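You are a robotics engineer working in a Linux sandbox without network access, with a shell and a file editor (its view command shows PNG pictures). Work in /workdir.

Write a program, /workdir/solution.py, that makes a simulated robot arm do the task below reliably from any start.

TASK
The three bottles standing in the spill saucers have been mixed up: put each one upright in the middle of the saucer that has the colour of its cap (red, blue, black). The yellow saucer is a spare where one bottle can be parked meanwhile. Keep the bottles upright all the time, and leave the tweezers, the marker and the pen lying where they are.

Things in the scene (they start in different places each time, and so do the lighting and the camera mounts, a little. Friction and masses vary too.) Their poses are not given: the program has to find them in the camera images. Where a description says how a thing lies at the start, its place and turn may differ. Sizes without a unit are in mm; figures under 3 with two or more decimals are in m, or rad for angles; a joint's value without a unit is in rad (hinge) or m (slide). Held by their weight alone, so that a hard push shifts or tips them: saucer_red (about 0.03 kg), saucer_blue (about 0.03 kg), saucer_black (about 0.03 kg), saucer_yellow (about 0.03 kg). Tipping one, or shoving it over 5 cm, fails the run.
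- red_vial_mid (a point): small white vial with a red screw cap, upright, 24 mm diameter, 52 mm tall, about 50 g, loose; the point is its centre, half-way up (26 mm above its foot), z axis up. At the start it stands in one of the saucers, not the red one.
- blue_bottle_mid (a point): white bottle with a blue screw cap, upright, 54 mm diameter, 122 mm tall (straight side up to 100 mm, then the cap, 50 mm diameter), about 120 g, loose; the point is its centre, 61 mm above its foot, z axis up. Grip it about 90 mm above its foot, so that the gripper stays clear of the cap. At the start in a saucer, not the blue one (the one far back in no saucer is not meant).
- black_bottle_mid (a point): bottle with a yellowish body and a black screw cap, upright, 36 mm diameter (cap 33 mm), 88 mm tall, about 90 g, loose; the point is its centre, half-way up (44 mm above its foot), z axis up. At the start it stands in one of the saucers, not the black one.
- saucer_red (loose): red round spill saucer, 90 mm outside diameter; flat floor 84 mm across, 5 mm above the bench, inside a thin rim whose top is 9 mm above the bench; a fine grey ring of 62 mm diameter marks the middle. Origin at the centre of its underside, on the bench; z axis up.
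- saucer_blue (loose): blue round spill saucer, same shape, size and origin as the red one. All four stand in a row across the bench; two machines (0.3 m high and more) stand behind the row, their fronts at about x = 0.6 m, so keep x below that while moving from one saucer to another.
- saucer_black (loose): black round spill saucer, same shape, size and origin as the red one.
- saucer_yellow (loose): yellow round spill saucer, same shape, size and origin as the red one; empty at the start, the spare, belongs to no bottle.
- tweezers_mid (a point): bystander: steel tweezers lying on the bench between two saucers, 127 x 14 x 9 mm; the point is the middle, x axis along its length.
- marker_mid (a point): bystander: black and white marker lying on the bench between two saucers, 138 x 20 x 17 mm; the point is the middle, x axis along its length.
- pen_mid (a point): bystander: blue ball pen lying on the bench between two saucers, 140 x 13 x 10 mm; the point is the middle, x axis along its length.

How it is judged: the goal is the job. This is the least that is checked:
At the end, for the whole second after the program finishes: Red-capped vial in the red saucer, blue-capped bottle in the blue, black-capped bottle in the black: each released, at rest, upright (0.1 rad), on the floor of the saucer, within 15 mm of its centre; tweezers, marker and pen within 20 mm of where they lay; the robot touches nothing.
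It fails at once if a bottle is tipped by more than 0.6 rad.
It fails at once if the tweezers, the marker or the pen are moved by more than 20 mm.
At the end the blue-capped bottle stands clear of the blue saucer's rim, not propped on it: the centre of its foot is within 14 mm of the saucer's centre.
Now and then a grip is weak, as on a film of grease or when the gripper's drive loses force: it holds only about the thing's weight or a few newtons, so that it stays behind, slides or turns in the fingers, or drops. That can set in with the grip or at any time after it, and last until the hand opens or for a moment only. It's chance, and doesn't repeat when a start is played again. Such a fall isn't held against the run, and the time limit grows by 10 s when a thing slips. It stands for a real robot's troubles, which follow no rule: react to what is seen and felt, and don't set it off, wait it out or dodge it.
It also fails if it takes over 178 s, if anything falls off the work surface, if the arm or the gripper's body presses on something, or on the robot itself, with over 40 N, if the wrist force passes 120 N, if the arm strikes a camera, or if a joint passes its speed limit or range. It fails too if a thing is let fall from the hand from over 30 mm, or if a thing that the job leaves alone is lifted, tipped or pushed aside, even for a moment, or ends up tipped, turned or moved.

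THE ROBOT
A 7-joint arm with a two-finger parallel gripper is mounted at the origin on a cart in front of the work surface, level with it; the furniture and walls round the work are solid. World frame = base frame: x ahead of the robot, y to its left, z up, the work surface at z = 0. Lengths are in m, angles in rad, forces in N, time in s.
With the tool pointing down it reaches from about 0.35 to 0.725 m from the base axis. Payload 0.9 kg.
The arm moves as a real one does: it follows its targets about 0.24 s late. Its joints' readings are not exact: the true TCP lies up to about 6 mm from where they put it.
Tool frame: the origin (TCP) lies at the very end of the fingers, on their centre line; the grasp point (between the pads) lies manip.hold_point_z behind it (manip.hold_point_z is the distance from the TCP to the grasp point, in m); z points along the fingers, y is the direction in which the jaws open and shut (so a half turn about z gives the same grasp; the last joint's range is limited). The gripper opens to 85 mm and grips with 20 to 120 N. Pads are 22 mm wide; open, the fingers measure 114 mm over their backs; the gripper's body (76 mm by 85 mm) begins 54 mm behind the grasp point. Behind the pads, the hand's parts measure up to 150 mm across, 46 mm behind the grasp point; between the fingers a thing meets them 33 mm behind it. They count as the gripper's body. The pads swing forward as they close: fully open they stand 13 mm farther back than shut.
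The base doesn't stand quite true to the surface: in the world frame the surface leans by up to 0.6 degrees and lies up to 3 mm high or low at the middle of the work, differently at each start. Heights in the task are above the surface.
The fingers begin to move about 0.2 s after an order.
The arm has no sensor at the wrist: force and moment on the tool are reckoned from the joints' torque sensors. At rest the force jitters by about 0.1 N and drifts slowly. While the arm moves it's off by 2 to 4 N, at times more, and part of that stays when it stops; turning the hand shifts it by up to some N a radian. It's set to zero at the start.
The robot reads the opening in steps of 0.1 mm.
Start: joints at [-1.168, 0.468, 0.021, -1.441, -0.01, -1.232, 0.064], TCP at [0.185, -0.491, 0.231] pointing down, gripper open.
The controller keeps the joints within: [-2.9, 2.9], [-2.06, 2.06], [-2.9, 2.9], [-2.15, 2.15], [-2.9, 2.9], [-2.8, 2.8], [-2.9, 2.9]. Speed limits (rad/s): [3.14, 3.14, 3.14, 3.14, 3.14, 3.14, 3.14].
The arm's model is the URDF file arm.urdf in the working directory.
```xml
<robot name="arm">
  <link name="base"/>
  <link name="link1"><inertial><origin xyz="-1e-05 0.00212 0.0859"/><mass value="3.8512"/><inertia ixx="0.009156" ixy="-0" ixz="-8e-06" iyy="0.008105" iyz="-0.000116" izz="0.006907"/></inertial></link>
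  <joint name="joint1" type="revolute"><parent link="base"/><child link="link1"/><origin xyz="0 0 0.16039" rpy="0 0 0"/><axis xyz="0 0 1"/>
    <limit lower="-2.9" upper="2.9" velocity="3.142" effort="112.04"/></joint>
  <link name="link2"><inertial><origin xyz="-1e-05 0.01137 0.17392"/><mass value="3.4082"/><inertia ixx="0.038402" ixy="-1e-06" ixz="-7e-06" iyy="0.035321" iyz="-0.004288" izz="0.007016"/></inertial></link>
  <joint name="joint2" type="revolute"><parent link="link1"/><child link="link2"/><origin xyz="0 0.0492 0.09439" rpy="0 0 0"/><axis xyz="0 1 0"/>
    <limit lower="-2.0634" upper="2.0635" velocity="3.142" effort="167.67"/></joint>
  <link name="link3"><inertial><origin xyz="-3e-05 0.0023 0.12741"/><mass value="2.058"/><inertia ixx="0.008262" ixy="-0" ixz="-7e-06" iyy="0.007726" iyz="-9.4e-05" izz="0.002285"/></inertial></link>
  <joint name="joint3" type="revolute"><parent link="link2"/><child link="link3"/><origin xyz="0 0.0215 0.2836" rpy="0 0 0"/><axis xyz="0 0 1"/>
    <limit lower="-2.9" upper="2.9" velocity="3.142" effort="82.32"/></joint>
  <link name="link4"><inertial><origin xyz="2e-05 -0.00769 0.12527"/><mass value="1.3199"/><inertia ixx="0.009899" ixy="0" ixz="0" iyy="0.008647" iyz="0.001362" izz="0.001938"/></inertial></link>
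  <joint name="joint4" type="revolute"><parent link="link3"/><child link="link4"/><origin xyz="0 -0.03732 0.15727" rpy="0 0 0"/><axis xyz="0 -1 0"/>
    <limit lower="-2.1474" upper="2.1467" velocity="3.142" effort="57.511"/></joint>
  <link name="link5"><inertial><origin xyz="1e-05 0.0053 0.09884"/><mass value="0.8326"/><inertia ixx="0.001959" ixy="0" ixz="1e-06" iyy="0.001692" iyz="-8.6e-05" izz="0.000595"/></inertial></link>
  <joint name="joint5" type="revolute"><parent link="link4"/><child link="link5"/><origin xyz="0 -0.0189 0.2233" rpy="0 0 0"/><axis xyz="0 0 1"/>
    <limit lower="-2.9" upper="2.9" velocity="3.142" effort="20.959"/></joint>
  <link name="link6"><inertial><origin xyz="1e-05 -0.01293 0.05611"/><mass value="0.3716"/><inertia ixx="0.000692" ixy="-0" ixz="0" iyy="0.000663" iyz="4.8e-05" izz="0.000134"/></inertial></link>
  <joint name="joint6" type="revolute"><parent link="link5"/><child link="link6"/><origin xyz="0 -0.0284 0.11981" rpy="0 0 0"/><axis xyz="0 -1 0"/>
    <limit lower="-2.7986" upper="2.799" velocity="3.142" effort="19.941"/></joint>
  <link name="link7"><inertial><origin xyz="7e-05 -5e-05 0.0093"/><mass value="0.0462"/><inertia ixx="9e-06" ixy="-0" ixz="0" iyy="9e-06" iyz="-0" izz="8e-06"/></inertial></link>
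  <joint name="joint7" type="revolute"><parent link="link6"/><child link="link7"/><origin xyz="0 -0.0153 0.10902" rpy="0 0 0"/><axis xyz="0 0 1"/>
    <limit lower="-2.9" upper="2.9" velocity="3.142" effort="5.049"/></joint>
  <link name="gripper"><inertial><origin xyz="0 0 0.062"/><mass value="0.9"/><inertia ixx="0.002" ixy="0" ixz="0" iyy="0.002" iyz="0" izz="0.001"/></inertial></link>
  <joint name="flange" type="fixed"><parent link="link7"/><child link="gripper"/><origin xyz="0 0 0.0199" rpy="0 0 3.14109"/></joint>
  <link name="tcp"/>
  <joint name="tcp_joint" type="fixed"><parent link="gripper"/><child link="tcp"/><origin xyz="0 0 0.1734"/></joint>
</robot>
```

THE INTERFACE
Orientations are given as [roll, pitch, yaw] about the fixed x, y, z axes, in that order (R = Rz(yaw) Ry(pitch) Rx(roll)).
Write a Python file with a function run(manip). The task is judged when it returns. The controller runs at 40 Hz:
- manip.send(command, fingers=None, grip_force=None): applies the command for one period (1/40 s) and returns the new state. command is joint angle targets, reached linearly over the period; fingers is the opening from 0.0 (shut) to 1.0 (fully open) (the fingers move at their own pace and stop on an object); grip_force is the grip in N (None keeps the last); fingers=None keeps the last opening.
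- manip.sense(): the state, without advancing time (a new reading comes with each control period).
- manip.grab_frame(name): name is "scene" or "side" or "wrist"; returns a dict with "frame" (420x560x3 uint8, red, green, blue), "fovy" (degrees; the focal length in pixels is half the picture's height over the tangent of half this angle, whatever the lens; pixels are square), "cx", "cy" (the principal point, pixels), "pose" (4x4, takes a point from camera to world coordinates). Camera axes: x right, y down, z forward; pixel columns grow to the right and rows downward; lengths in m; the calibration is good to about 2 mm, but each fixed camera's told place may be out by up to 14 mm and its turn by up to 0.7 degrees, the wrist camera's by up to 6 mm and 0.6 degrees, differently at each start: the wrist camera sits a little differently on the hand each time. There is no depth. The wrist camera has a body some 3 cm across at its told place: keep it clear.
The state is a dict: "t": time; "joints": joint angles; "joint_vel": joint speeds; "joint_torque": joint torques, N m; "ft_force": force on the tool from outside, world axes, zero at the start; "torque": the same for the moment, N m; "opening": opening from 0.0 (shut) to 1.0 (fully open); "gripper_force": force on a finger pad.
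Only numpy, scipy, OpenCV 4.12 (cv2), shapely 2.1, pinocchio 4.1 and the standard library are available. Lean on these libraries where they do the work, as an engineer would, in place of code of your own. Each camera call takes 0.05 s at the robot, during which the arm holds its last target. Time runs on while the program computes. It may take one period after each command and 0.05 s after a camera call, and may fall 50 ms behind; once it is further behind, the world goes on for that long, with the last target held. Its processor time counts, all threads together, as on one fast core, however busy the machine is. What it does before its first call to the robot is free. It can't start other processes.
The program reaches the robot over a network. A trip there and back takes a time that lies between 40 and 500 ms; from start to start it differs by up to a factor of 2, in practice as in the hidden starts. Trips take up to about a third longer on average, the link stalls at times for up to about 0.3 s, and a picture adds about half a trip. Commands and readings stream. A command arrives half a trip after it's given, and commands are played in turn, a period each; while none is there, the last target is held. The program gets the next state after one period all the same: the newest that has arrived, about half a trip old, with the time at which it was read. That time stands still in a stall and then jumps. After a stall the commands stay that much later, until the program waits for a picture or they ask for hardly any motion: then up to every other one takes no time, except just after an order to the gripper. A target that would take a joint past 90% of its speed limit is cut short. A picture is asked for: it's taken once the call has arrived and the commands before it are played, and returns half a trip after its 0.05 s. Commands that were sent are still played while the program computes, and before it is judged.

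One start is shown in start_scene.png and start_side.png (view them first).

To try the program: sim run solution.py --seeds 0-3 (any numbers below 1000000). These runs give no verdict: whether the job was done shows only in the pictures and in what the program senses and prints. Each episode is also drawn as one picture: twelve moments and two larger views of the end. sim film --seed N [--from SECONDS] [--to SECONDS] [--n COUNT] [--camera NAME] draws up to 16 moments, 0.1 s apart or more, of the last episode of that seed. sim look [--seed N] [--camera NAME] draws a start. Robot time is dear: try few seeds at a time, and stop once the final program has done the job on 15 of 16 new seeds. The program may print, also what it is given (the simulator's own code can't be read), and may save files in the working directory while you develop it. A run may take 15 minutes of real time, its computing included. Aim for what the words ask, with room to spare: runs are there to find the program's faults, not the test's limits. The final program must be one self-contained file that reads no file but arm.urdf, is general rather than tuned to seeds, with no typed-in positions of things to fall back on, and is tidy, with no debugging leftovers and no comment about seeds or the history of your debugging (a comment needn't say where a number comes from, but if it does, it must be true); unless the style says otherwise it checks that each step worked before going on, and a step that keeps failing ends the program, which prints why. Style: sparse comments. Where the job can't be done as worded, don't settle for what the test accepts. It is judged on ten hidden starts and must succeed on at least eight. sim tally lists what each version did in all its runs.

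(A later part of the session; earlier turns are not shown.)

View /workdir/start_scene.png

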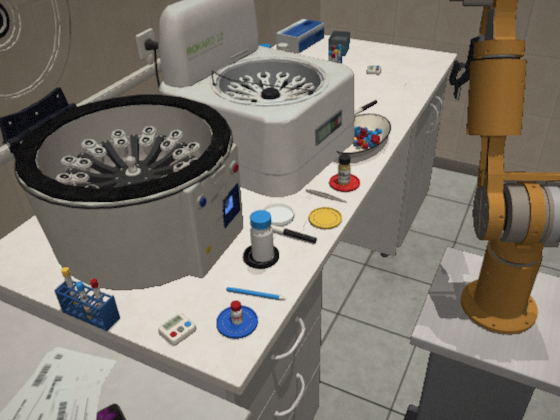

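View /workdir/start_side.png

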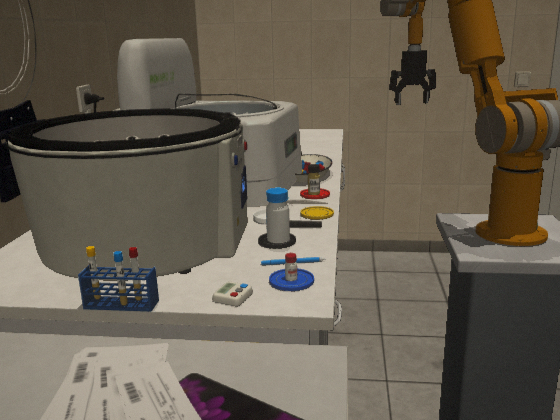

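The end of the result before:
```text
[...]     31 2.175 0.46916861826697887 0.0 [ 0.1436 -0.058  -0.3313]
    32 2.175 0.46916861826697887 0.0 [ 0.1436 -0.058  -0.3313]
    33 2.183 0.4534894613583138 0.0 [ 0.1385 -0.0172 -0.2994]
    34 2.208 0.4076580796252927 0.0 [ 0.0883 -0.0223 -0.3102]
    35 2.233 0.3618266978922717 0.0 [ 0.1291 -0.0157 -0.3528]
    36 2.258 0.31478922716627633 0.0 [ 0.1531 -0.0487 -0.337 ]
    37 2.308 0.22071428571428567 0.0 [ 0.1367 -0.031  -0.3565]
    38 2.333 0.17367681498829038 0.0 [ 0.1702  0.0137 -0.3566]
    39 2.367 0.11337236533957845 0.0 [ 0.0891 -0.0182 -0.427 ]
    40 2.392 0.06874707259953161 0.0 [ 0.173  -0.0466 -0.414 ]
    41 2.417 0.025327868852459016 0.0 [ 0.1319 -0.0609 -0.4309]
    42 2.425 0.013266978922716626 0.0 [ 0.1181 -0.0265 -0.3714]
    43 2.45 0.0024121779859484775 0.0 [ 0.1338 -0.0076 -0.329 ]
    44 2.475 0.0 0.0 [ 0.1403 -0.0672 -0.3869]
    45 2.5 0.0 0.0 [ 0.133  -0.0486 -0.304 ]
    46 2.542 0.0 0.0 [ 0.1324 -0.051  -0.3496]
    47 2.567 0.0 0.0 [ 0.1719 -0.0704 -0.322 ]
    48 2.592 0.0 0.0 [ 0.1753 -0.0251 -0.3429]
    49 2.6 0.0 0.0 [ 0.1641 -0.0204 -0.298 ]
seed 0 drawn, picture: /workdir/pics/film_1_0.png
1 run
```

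```bash
cd /workdir; cat > dev/rect.py <<'E'
import numpy as np, pickle, cv2
o=pickle.load(open('dev/probe.pkl','rb'))
ims=[]
for n in ['scene','side']:
    f=o[n]; F=210/np.tan(np.radians(f['fovy'])/2); T=np.linalg.inv(f['pose'])
    X,Y=np.meshgrid(np.arange(0.8,0.3,-.001),np.arange(.6,-.6,-.001),indexing='ij')
    P=np.stack([X,Y,0*X+.003],-1)@T[:3,:3].T+T[:3,3]
    im=cv2.remap(f['frame'][...,::-1].copy(),(F*P[...,0]/P[...,2]+f['cx']).astype('f'),(F*P[...,1]/P[...,2]+f['cy']).astype('f'),1)
    im[::100]=(0,255,0); im[:,::100]=(0,255,0); ims.append(im)
cv2.imwrite('dev/r.png',np.vstack(ims))
E
python3 dev/rect.py; for s in 4 5 6 7 8 9 10 11 12; do sim look --seed $s; done >/dev/null; python3 -c "
import cv2,numpy as np
I=[cv2.imread(f'pics/look_{i}.png') for i in range(5,14)]
cv2.imwrite('dev/m.png',np.vstack([np.hstack(I[i:i+3]) for i in (0,3,6)]))"
```

View /workdir/dev/r.png

View /workdir/dev/m.png

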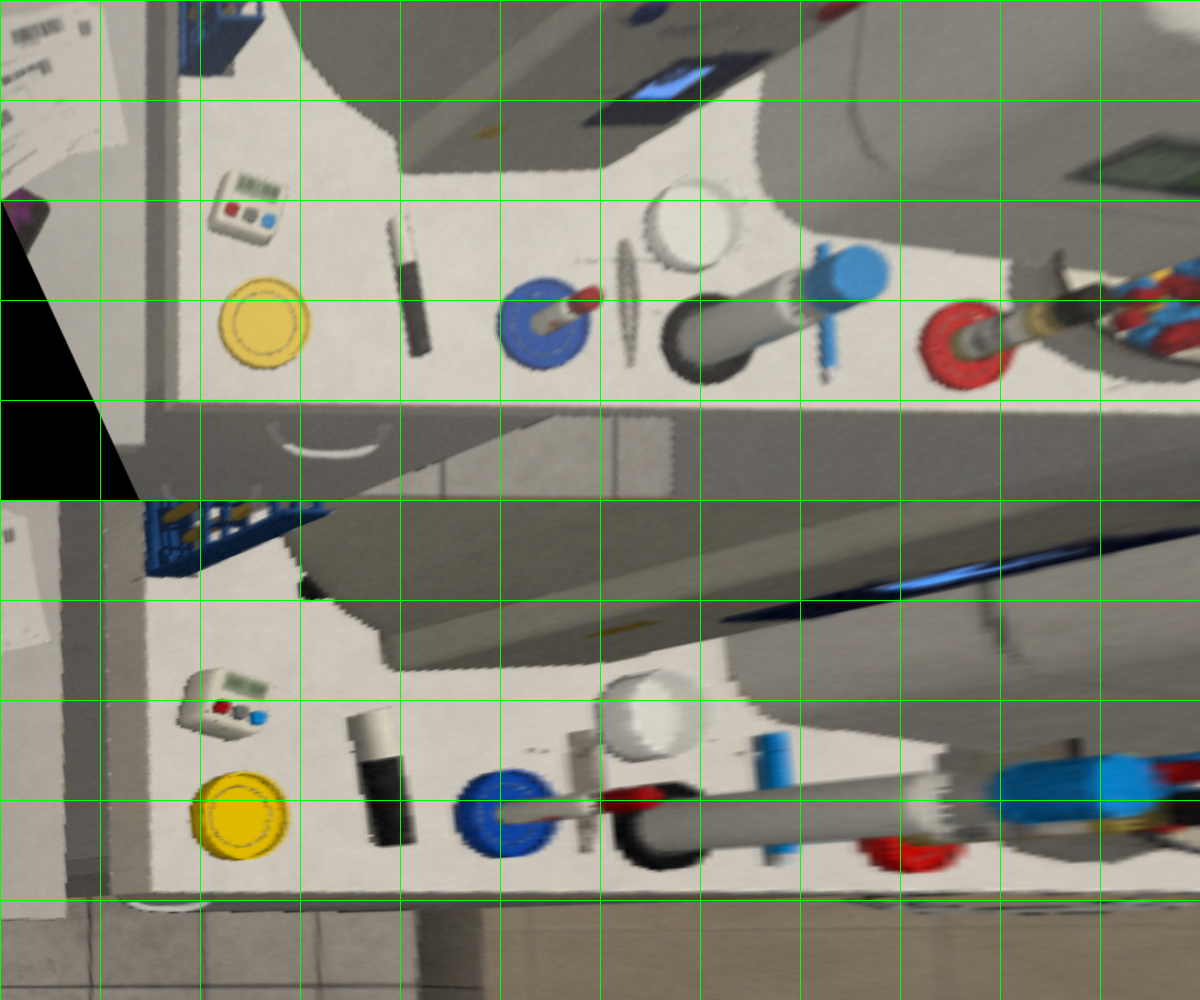

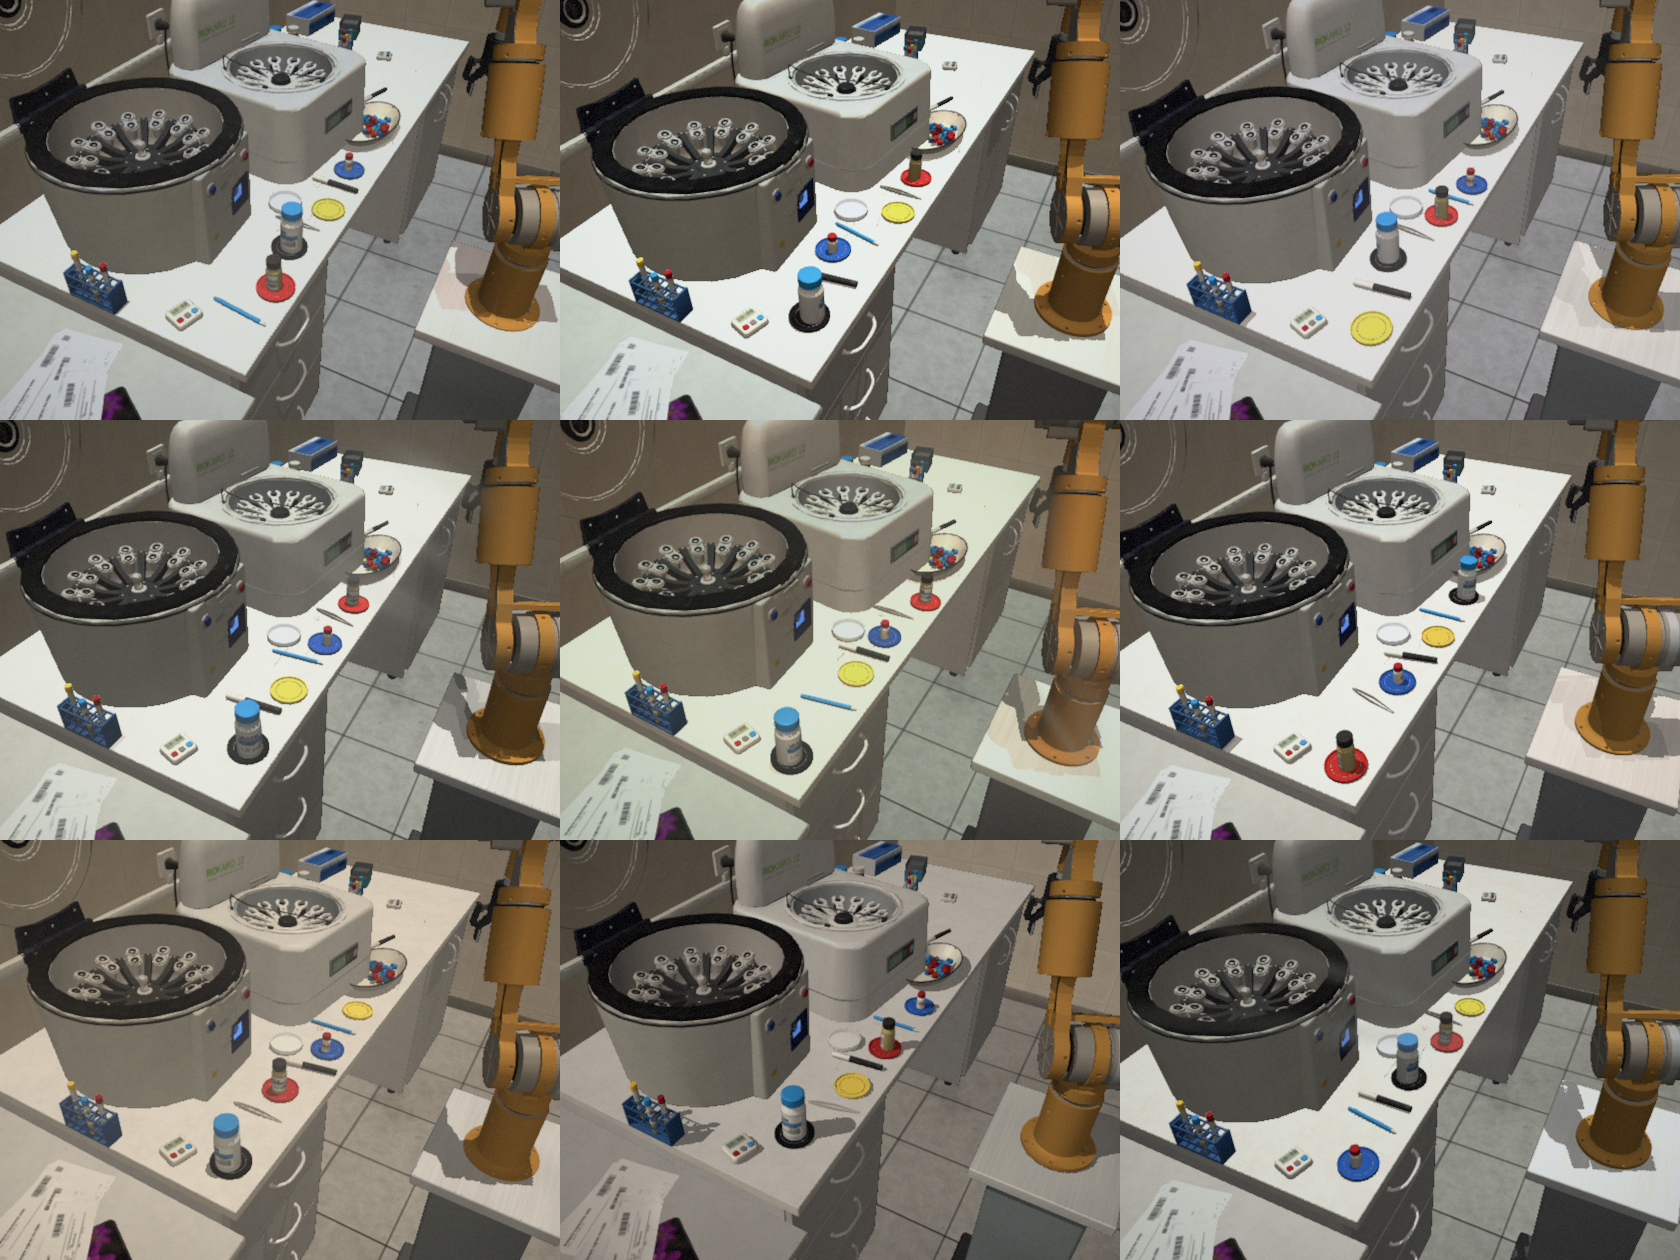

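```bash
cd /workdir; cat > dev/collect.py <<'E'
import numpy as np, pickle, pinocchio as pin, glob
m=pin.buildModelFromUrdf('arm.urdf'); d=m.createData(); fid=m.getFrameId('tcp')
def fk(q):
    pin.framesForwardKinematics(m,d,q); return d.oMf[fid].homogeneous.copy()
def ik(q,p,yaw):
    R=pin.rpy.rpyToMatrix(np.pi,0,yaw); q=q.copy()
    for i in range(6):
        T=fk(q); e=np.r_[p-T[:3,3],pin.log3(R@T[:3,:3].T)]
        J=pin.computeFrameJacobian(m,d,q,fid,pin.LOCAL_WORLD_ALIGNED); idx=[0,1,3,4,5,6]
        q[idx]+=np.linalg.solve(J[:,idx],e)
    return q
def run(manip):
    q=np.array(manip.sense()['joints']); T=fk(q); cur=np.r_[T[:3,3],np.arctan2(T[1,0],T[0,0])]
    out=[]; log=[]
    def send(**k):
        s=manip.send(q,**k); log.append((q.copy(),s))
    def move(g):
        nonlocal q,cur
        g=np.array(g); n=int(40*max(1,np.linalg.norm((g-cur)[:3])/.2,abs(g[3]-cur[3])/1.1))
        for u in np.arange(1,n+1)/n:
            c=cur+(g-cur)*u**3*(10-15*u+6*u*u); q=ik(q,c[:3],c[3]); send()
        cur=g
        for i in range(24): send()
    def snap(n='wrist'):
        f=manip.grab_frame(n); f['state']=manip.sense(); f['qc']=q.copy(); f['name']=n; out.append(f)
    def grip(o):
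        for i in range(45): send(fingers=o)
    snap('scene'); snap(); grip(0); snap(); grip(1)
    for y in (-.25,0,.25): move([.45,y,.28,0]); snap()
    grip(0); snap(); grip(1)
    for y in (.35,.1,-.1,-.35): move([.47,y,.16,0]); snap()
    move([.47,-.1,.17,1.57]); snap(); grip(0); snap(); grip(.5); snap(); grip(1)
    move([.47,-.1,.17,-1.57]); snap()
    pickle.dump((out,log),open('dev/c%d.pkl'%int(out[0]['cx']*1000),'wb'))
E
sim run dev/collect.py --seeds 8-11; ls dev; cat > dev/mont.py <<'E'
import pickle,glob,cv2,numpy as np
for k,fn in enumerate(sorted(glob.glob('dev/c*.pkl'))):
    o,_=pickle.load(open(fn,'rb')); I=[f['frame'][...,::-1] for f in o]; I+= [I[0]*0]*(16-len(I))
    cv2.imwrite(f'dev/m{k}.png',np.vstack([np.hstack(I[i:i+4]) for i in (0,4,8,12)]))
E
python3 dev/mont.py
```

View /workdir/dev/m0.png

```text
seed 8: ran (36.21 s)
  peaks (forces smoothed over 0.04 s; joint_speed as a share of its limit): {'wrist_N': 0.84, 'joint_speed': 0.62}
seed 9: ran (34.68 s)
  peaks (forces smoothed over 0.04 s; joint_speed as a share of its limit): {'wrist_N': 0.84, 'joint_speed': 0.62}
seed 10: ran (35.72 s)
  peaks (forces smoothed over 0.04 s; joint_speed as a share of its limit): {'wrist_N': 1.34, 'joint_speed': 0.62}
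seed 11: ran (36.43 s)
  peaks (forces smoothed over 0.04 s; joint_speed as a share of its limit): {'wrist_N': 0.84, 'joint_speed': 0.62}
seed 8 drawn, picture: /workdir/pics/film_5_8.png
seed 9 drawn, picture: /workdir/pics/film_5_9.png
seed 10 drawn, picture: /workdir/pics/film_5_10.png
seed 11 drawn, picture: /workdir/pics/film_5_11.png
4 run
c285843.pkl
collect.py
m.png
probe.pkl
probe.py
r.png
rect.py
```

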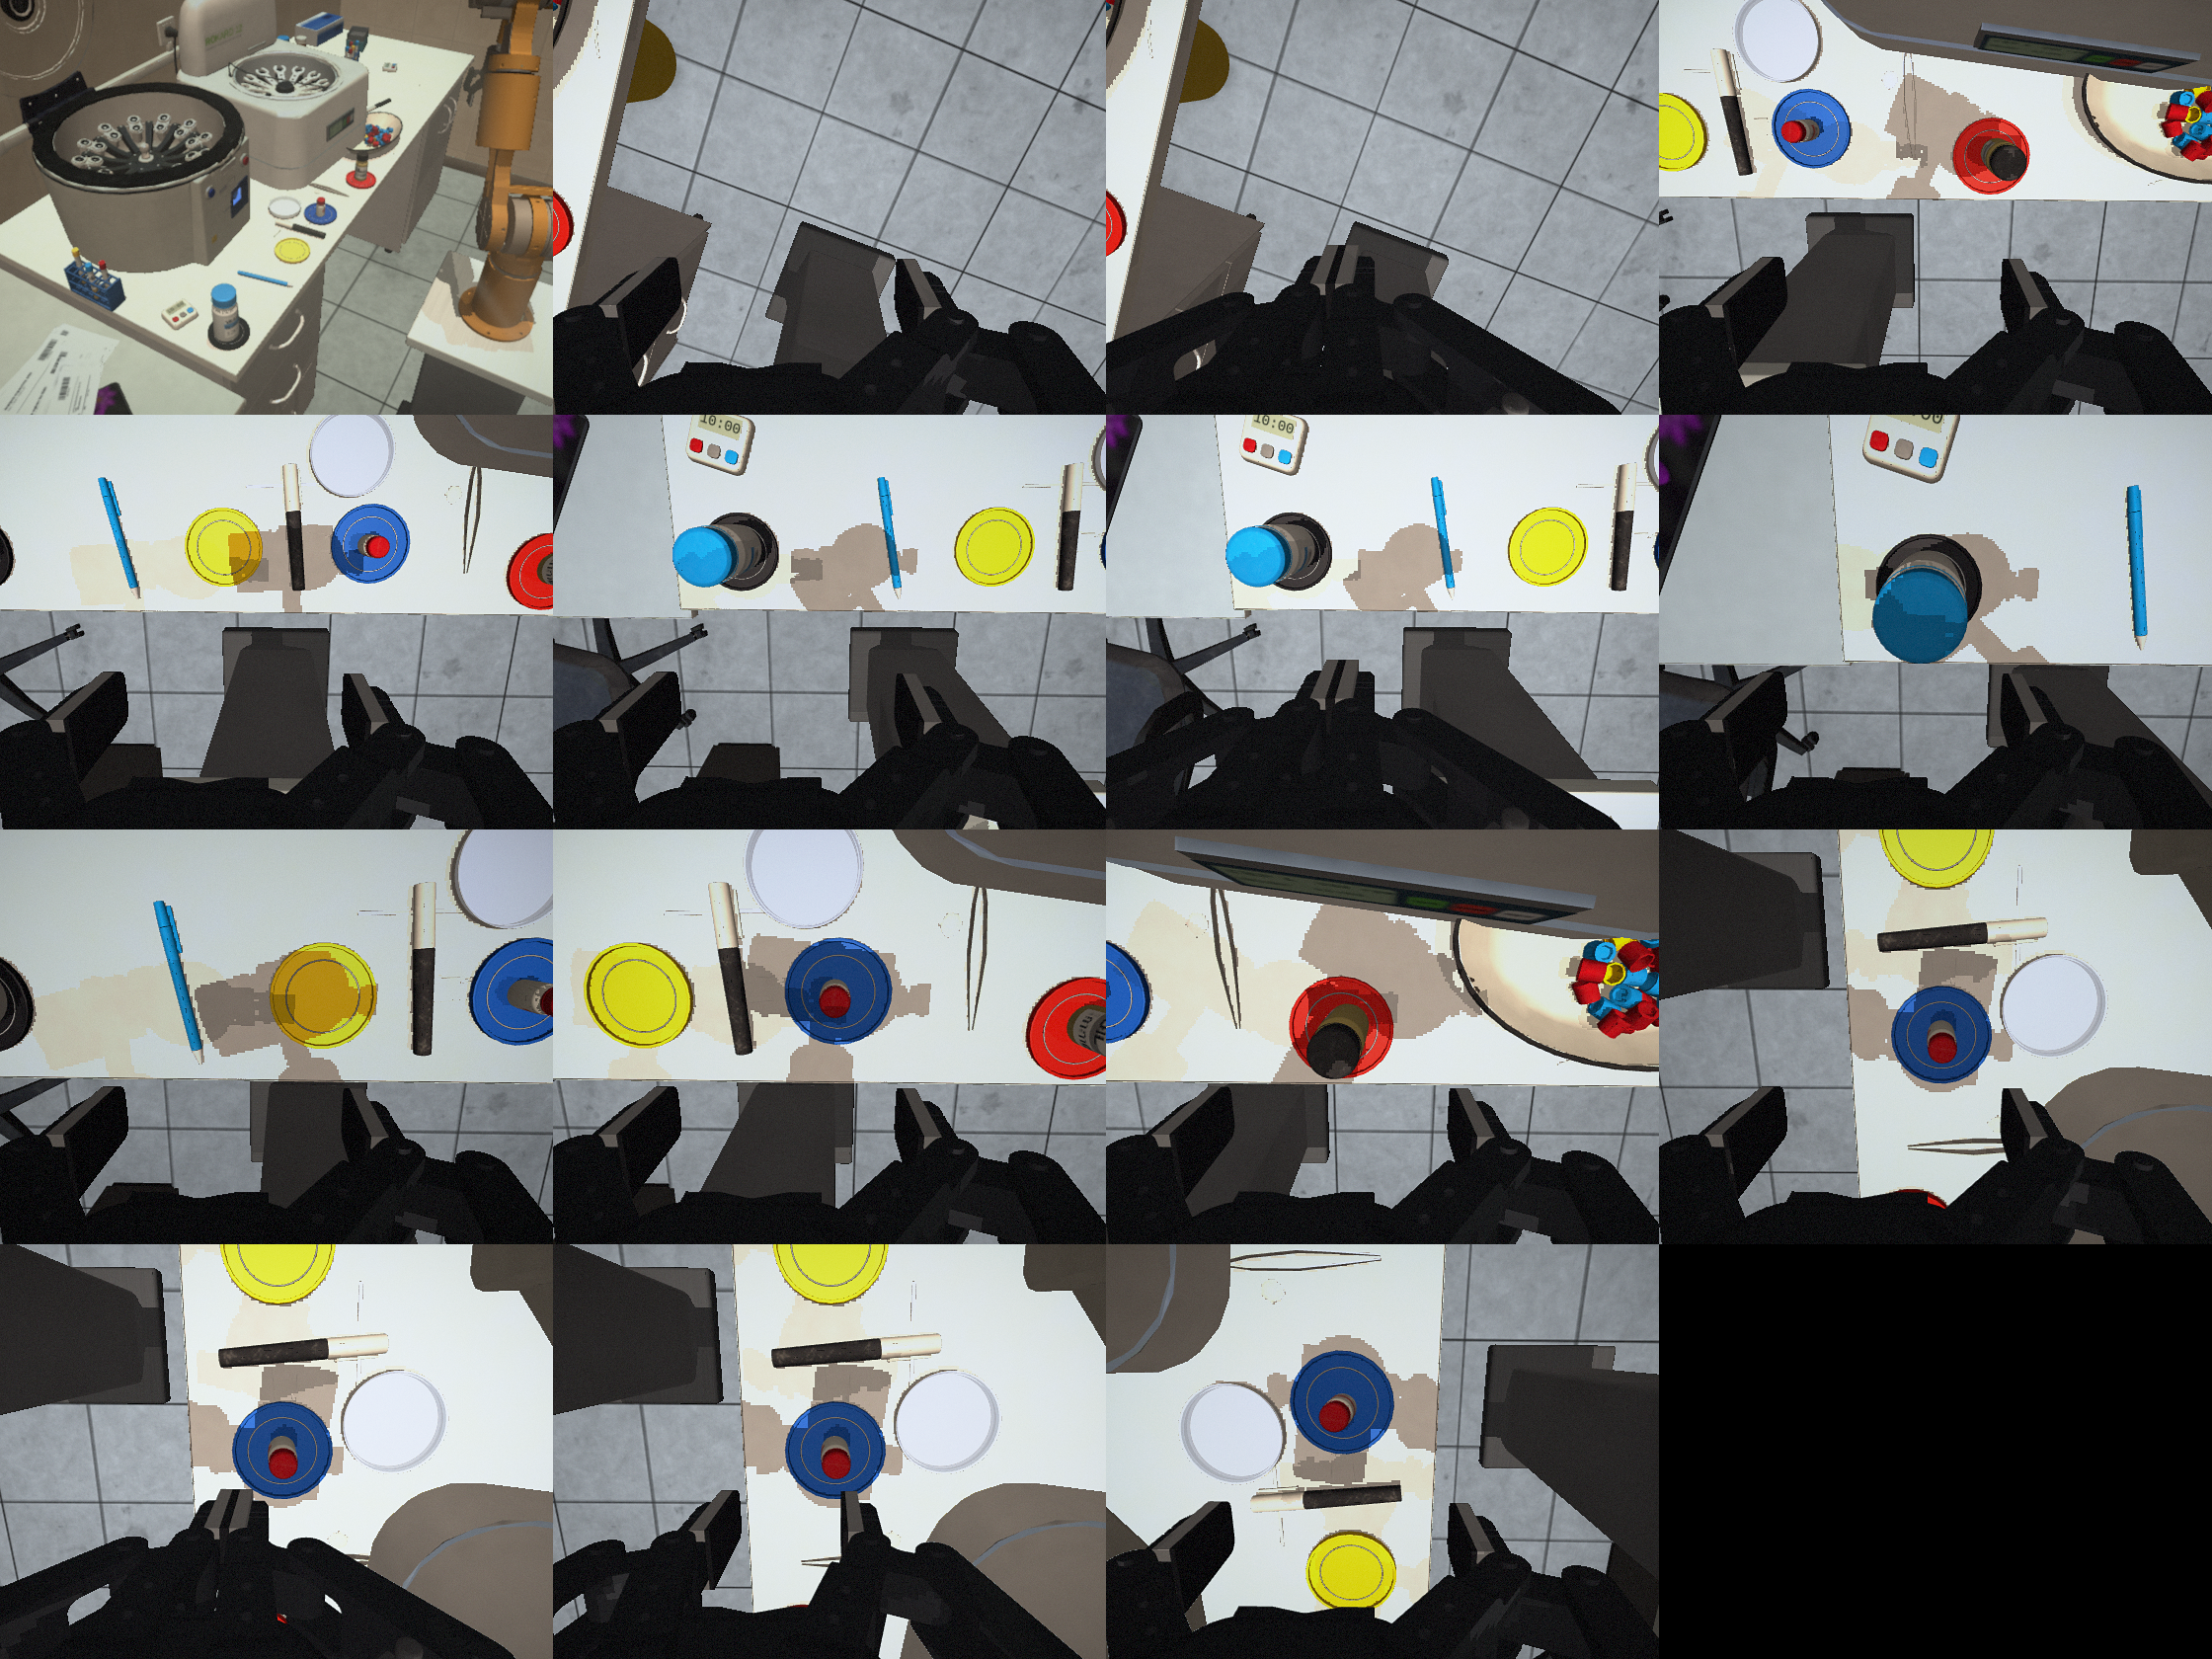

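```bash
cd /workdir; cat > dev/an.py <<'E'
import pickle,cv2,numpy as np,sys
sys.path.insert(0,'dev'); from collect import *
np.set_printoptions(precision=4,suppress=True,linewidth=200)
o,log=pickle.load(open('dev/c285843.pkl','rb'))
for f in o[1:]:
    T=fk(f['state']['joints']); X=np.linalg.inv(T)@f['pose']; Xc=np.linalg.inv(fk(f['qc']))@f['pose']
    print(f['fovy'],f['cx'],X[:3,3]*1e3,Xc[:3,3]*1e3,pin.rpy.matrixToRpy(X[:3,:3]),(f['state']['joints']-f['qc'])*1e3,f['state']['ft_force'])
for q,s in log[330:430:3]: print(round(s['t'],2),fk(q)[:3,3],fk(s['joints'])[:3,3],s['ft_force'])
I=[cv2.resize((255*(o[i]['frame'][225:345,50:420,::-1]/255)**.5).astype('u1'),None,fx=4,fy=4,interpolation=0) for i in (11,12,13)]
cv2.imwrite('dev/r.png',np.vstack(I)); print(o[13]['state']['opening'])
X=np.linalg.inv(X);F=210/np.tan(np.radians(f['fovy'])/2)
for p in [(.011,0,0),(.011,.0425,-.013),(.011,-.0425,-.013),(-.011,-.0425,-.013)]:
    c=X@np.r_[p,1]; print(p,(F*c[0]/c[2]+f['cx']-50)*4,(F*c[1]/c[2]+f['cy']-225)*4)
E
python3 dev/an.py
```

View /workdir/dev/r.png

```text
60.562521593951224 281.5745479642031 [  63.9796   15.9783 -142.1976] [  63.8993   15.98   -142.5925] [-0.261  -0.0003  1.5698] [-0.0002 -0.6733  0.0044 -0.001  -0.0027 -0.0022 -0.0004] [ 0.3994  0.1526 -0.3321]
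60.562521593951224 281.5745479642031 [  63.9797   15.9767 -142.1965] [  63.8994   15.98   -142.5925] [-0.261  -0.0003  1.5698] [-0.0017 -0.674   0.0023  0.0011 -0.0015 -0.0047 -0.0025] [ 0.5052  0.2619 -0.1889]
60.562521593951224 281.5745479642031 [  63.7562   16.2275 -142.1937] [  63.6798   16.3149 -142.1897] [-0.261  -0.0002  1.5705] [-0.1797 -0.0651 -0.0004 -0.1192 -0.0551  0.0666  0.0074] [ 5.0312 -0.5599 -0.9572]
60.562521593951224 281.5745479642031 [  64.0034   16.3452 -142.169 ] [  63.9914   16.4579 -142.1296] [-0.2611 -0.0003  1.5702] [-0.332   0.0421 -0.0193  0.0359  0.4681 -0.057  -0.0559] [5.0456 1.156  0.1681]
60.562521593951224 281.5745479642031 [  63.9931   16.3337 -142.2621] [  64.0044   16.4813 -142.2831] [-0.2609 -0.0004  1.5702] [-0.2397 -0.1511 -0.0016 -0.1748  0.0184  0.0971 -0.0109] [ 4.6105  1.2967 -1.2054]
60.562521593951224 281.5745479642031 [  63.9795   15.9765 -142.1985] [  63.9832   15.9758 -142.2078] [-0.261  -0.0003  1.5698] [-0.0012 -0.0035 -0.0013  0.0194  0.0014  0.0009  0.0072] [ 4.5867  1.1767 -1.2628]
60.562521593951224 281.5745479642031 [  63.9796   16.1784 -142.4886] [  63.996    16.3035 -142.6841] [-0.2609 -0.0004  1.57  ] [-0.1882 -0.3662  0.027  -0.0845 -0.0253 -0.09   -0.0263] [ 4.587  -0.0762 -0.5111]
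60.562521593951224 281.5745479642031 [  64.015    15.5544 -142.1874] [  64.0302   15.3077 -142.182 ] [-0.261  -0.0001  1.5693] [ 0.4772  0.1071  0.0021  0.1201 -0.1733 -0.0005  0.1006] [ 5.2089  1.973  -0.8992]
60.562521593951224 281.5745479642031 [  63.9422   15.5444 -142.2674] [  63.9362   15.2451 -142.2706] [-0.2608 -0.0003  1.5694] [ 0.4796 -0.1571  0.0066 -0.2249  0.3507  0.1787  0.066 ] [ 3.4431  2.112  -0.4818]
60.562521593951224 281.5745479642031 [  64.0742   15.6428 -142.2668] [  64.1364   15.4567 -142.3009] [-0.2609 -0.0004  1.5695] [ 0.2593 -0.1521  0.023  -0.1669  0.0897  0.0171  0.019 ] [3.4998 1.7484 0.9565]
60.562521593951224 281.5745479642031 [  63.765    16.038  -142.1528] [  63.3004   16.1284 -142.0636] [-0.2611 -0.0005  1.5705] [-0.7791  0.3934  0.0008  0.3773 -0.4818 -0.2704  0.4079] [ 4.6881  4.9636 -0.2896]
60.562521593951224 281.5745479642031 [  63.9808   15.9776 -142.1986] [  63.9767   15.9774 -142.2028] [-0.261  -0.0003  1.5698] [-0.0009 -0.004  -0.0003  0.0098 -0.0267 -0.0132 -0.0051] [ 4.8664  5.1873 -0.3745]
60.562521593951224 281.5745479642031 [  63.9799   15.9766 -142.1982] [  63.9768   15.9775 -142.2029] [-0.261  -0.0003  1.5698] [ 0.0008 -0.0039  0.0006  0.0114 -0.0273 -0.0116 -0.0029] [ 4.7351  5.1361 -0.3109]
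60.562521593951224 281.5745479642031 [  63.9847   15.9603 -142.1988] [  63.9886   15.9575 -142.2058] [-0.261  -0.0003  1.5696] [ 0.0016 -0.0054 -0.0007  0.0065 -0.0269 -0.0141 -0.0317] [-0.2899  0.0389 -0.1096]
11.02 [0.45 0.25 0.28] [0.4493 0.2356 0.2809] [5.0283 2.2738 0.6908]
11.02 [0.45 0.25 0.28] [0.4493 0.2356 0.2809] [5.0283 2.2738 0.6908]
11.88 [0.45 0.25 0.28] [0.45   0.2499 0.28  ] [ 4.6001  1.3107 -1.2254]
11.94 [0.45 0.25 0.28] [0.45 0.25 0.28] [ 4.601   1.261  -1.2788]
12.02 [0.45 0.25 0.28] [0.45 0.25 0.28] [ 4.616   1.1931 -1.2537]
12.09 [0.45 0.25 0.28] [0.45 0.25 0.28] [ 4.5316  1.2058 -1.3135]
12.16 [0.45 0.25 0.28] [0.45 0.25 0.28] [ 4.4286  1.1784 -1.251 ]
12.25 [0.45 0.25 0.28] [0.45 0.25 0.28] [ 4.5657  1.1472 -1.2858]
12.28 [0.45 0.25 0.28] [0.45 0.25 0.28] [ 4.4989  1.208  -1.2461]
12.35 [0.45 0.25 0.28] [0.45 0.25 0.28] [ 4.5341  1.2237 -1.2881]
12.46 [0.45 0.25 0.28] [0.45 0.25 0.28] [ 4.5772  1.2172 -1.2248]
12.53 [0.45 0.25 0.28] [0.45 0.25 0.28] [ 4.5609  1.1369 -1.2064]
12.62 [0.45 0.25 0.28] [0.45 0.25 0.28] [ 4.5669  1.1961 -1.2289]
12.68 [0.45 0.25 0.28] [0.45 0.25 0.28] [ 4.541   1.1465 -1.1646]
12.75 [0.45 0.25 0.28] [0.45 0.25 0.28] [ 4.5514  1.1764 -1.2045]
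12.82 [0.45 0.25 0.28] [0.45 0.25 0.28] [ 4.5786  1.1264 -1.2372]
12.93 [0.45 0.25 0.28] [0.45 0.25 0.28] [ 4.5727  1.1846 -1.1809]
13.51 [0.45 0.25 0.28] [0.45 0.25 0.28] [ 4.6265  1.1969 -1.2741]
13.58 [0.45 0.25 0.28] [0.45 0.25 0.28] [ 4.6353  1.2109 -1.2208]
13.69 [0.45 0.25 0.28] [0.45 0.25 0.28] [ 4.5957  1.2282 -1.2522]
13.77 [0.45 0.25 0.28] [0.45 0.25 0.28] [ 4.6042  1.2197 -1.2186]
13.82 [0.45 0.25 0.28] [0.45 0.25 0.28] [ 4.5723  1.259  -1.2299]
13.88 [0.45 0.25 0.28] [0.45 0.25 0.28] [ 4.6145  1.1845 -1.2444]
13.96 [0.45 0.25 0.28] [0.45 0.25 0.28] [ 4.6015  1.2346 -1.2625]
14.07 [0.45 0.25 0.28] [0.45 0.25 0.28] [ 4.5977  1.2554 -1.2538]
14.09 [0.45 0.25 0.28] [0.45 0.25 0.28] [ 4.557   1.2696 -1.2693]
14.18 [0.45 0.25 0.28] [0.45 0.25 0.28] [ 4.617   1.2642 -1.2242]
14.25 [0.45 0.25 0.28] [0.45 0.25 0.28] [ 4.5733  1.2687 -1.2456]
14.36 [0.45 0.25 0.28] [0.45 0.25 0.28] [ 4.5706  1.2725 -1.1432]
14.43 [0.45 0.25 0.28] [0.45 0.25 0.28] [ 4.6518  1.229  -1.2495]
14.53 [0.45 0.25 0.28] [0.45 0.25 0.28] [ 4.6082  1.2726 -1.2911]
14.54 [0.45 0.25 0.28] [0.45 0.25 0.28] [ 4.5959  1.2558 -1.2847]
14.62 [0.4501 0.2504 0.2795] [0.45 0.25 0.28] [ 4.6407  1.2722 -1.2948]
14.72 [0.4505 0.2527 0.2768] [0.45 0.25 0.28] [ 4.612   1.1893 -1.2833]
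0.5005269320843091
(0.011, 0, 0) 774.1231435424619 47.977907272150105
(0.011, 0.0425, -0.013) 1201.7300478564541 95.88401017753517
(0.011, -0.0425, -0.013) 318.8274035840435 94.76546206374519
(-0.011, -0.0425, -0.013) 342.47889809264495 299.5777962284292
```

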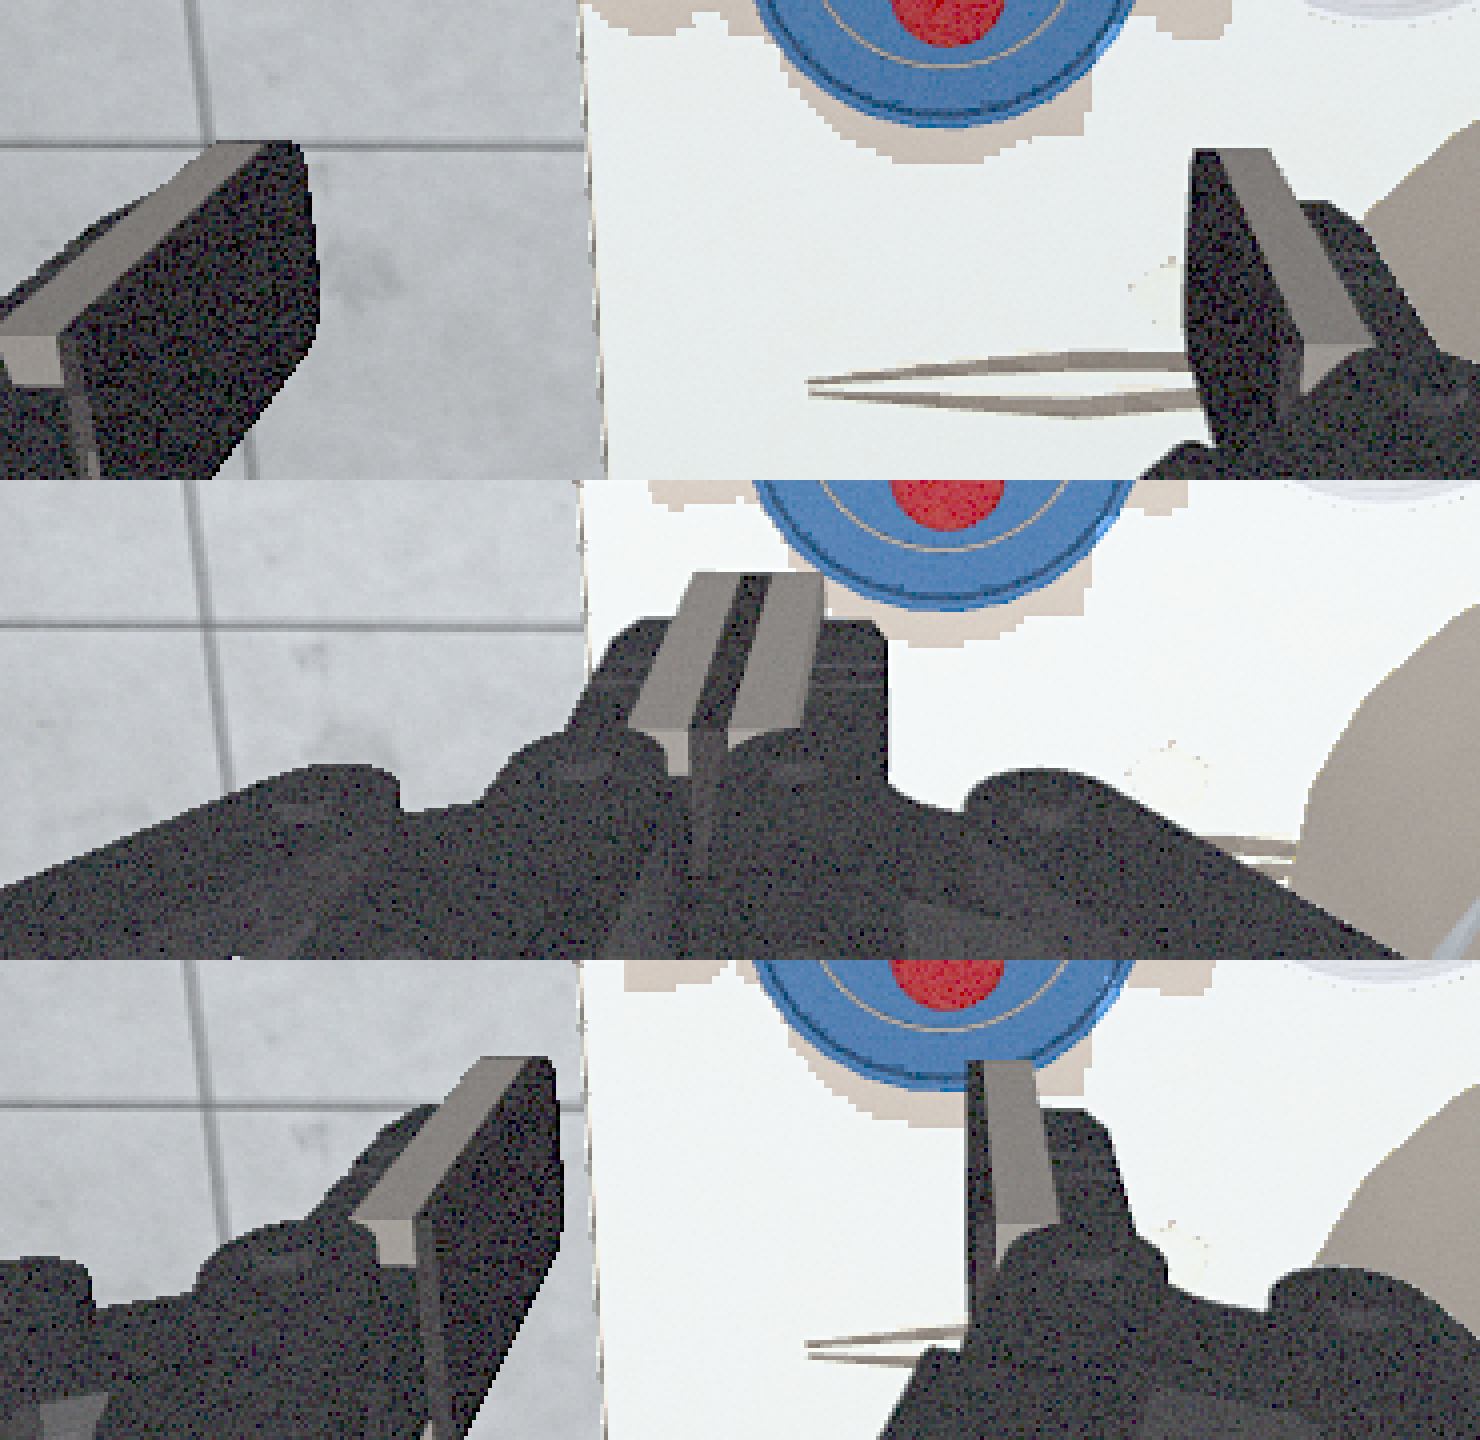

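```bash
cd /workdir; cat > dev/an2.py <<'E'
import pickle,cv2,numpy as np,sys
sys.path.insert(0,'dev'); from collect import *
from scipy.optimize import least_squares
from scipy.ndimage import gaussian_filter1d as g1
np.set_printoptions(precision=3,suppress=True,linewidth=200)
o,log=pickle.load(open('dev/c285843.pkl','rb'))
F=210/np.tan(np.radians(o[1]['fovy'])/2); C=np.array([o[1]['cx'],o[1]['cy']])
X0=np.linalg.inv(fk(o[12]['state']['joints']))@o[12]['pose']
def proj(T,P,k=0,fs=1):
    c=(P-T[:3,3])@T[:3,:3]; x=c[:,:2]/c[:,2:]; return C+F*fs*x*(1+k*(x**2).sum(1,keepdims=True))
a=np.linspace(0,2*np.pi,72,endpoint=False); U=np.c_[np.cos(a),np.sin(a),0*a]
def samp(im,p,n,s):
    t=np.arange(-s,s+.01,.25); P=(p[:,None]+n[:,None]*t[None,:,None]).astype('f'); return t,cv2.remap(im,P[...,0],P[...,1],1)
obs=[]
for j,(lo,hi,views) in enumerate([(15,40,[4,5,8,9,14]),(104,120,[3,4,9,11,14])]):
  for i in views:
    f=o[i]; h=cv2.cvtColor(f['frame'],cv2.COLOR_RGB2HSV); mk=((h[...,0]>lo)&(h[...,0]<hi)&(h[...,1]>130)&(h[...,2]>50)).astype('u1')
    c=max(cv2.findContours(mk,0,1)[0],key=cv2.contourArea); e=cv2.fitEllipse(c)[0]
    T=f['pose']; r=T[:3,:3]@np.r_[(e-C)/F,1]; p=T[:3,3]+r*(.007-T[2,3])/r[2]
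    im=f['frame'].astype('f'); im=im[...,0] if j else -im[...,0]
    for s in (5,3,2):
        q=proj(T,p+.031*U); n=q-q.mean(0); n/=np.linalg.norm(n,axis=1)[:,None]
        t,v=samp(im,q,n,s); E=q+n*t[(g1(v,2)-g1(v,8)).argmax(1)][:,None]
        R=least_squares(lambda p:((proj(T,p+.031*U)-E)*n).sum(1),p,loss='cauchy',f_scale=.4,x_scale=1e-3); p=R.x
    print(j,i,p*1e3,np.median(abs(R.fun))); obs.append((j,i,E[abs(R.fun)<1],n[abs(R.fun)<1]))
def mount(x):
    X=X0.copy(); X[:3,3]+=x[:3]/1e3; X[:3,:3]=pin.exp3(np.radians(x[3:6]))@X0[:3,:3]; return X
for fsig in (1e-5,.02):
  def res(x):
    r=[x[:3]/4,x[3:6]/.4,[x[7]/fsig]]
    for j,i,E,n in obs:
        q=proj(o[i]['pose']@np.linalg.inv(X0)@mount(x),x[9+3*j:12+3*j]/1e3+x[8]/1e3*U,x[6],1+x[7]); r.append((n@q.T).max(1)-(E*n).sum(1))
    return np.concatenate(r)
  R=least_squares(res,np.r_[np.zeros(8),31,470,50,5,470,-110,5]); print(R.x,R.fun.std())
I=np.array([f['frame'] for f in o[1:] if f['state']['opening']>.99]).astype('f')
cv2.imwrite('dev/r.png',np.vstack([cv2.resize((255*(J[245:385,40:420,::-1]/255)**.5).astype('u1'),None,fx=5,fy=5,interpolation=0) for J in (I.mean(0),I.max(0))]))
E
python3 dev/an2.py
```

View /workdir/dev/r.png

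```text
0 4 [482.478  47.551   1.298] 0.03143864669108981
0 5 [483.383  45.953   5.282] 0.23170474936369162
0 8 [483.145  47.11    3.73 ] 0.02655601770932394
0 9 [482.775  48.853   1.849] 0.0504411592096516
0 14 [486.715  51.24    3.083] 0.05943631863671259
1 3 [ 486.817 -120.113    2.475] 0.21670435652785716
1 4 [ 486.809 -121.991    4.377] 0.020671792769035073
1 9 [ 487.036 -120.862    3.901] 0.02126110083057936
1 11 [ 489.385 -124.84     3.615] 0.002163742740466207
1 14 [ 490.852 -118.458    3.491] 0.00850554129513344
[   1.554    2.36    -0.057    0.311    0.174    0.072   -0.001    0.      30.689  485.955   46.649    5.644  489.907 -121.419    6.642] 0.22434707435113438
[   1.77     2.283   -0.088    0.293    0.205    0.07    -0.001    0.004   30.7    485.959   46.647    4.143  489.912 -121.445    5.045] 0.22008727870543454
```

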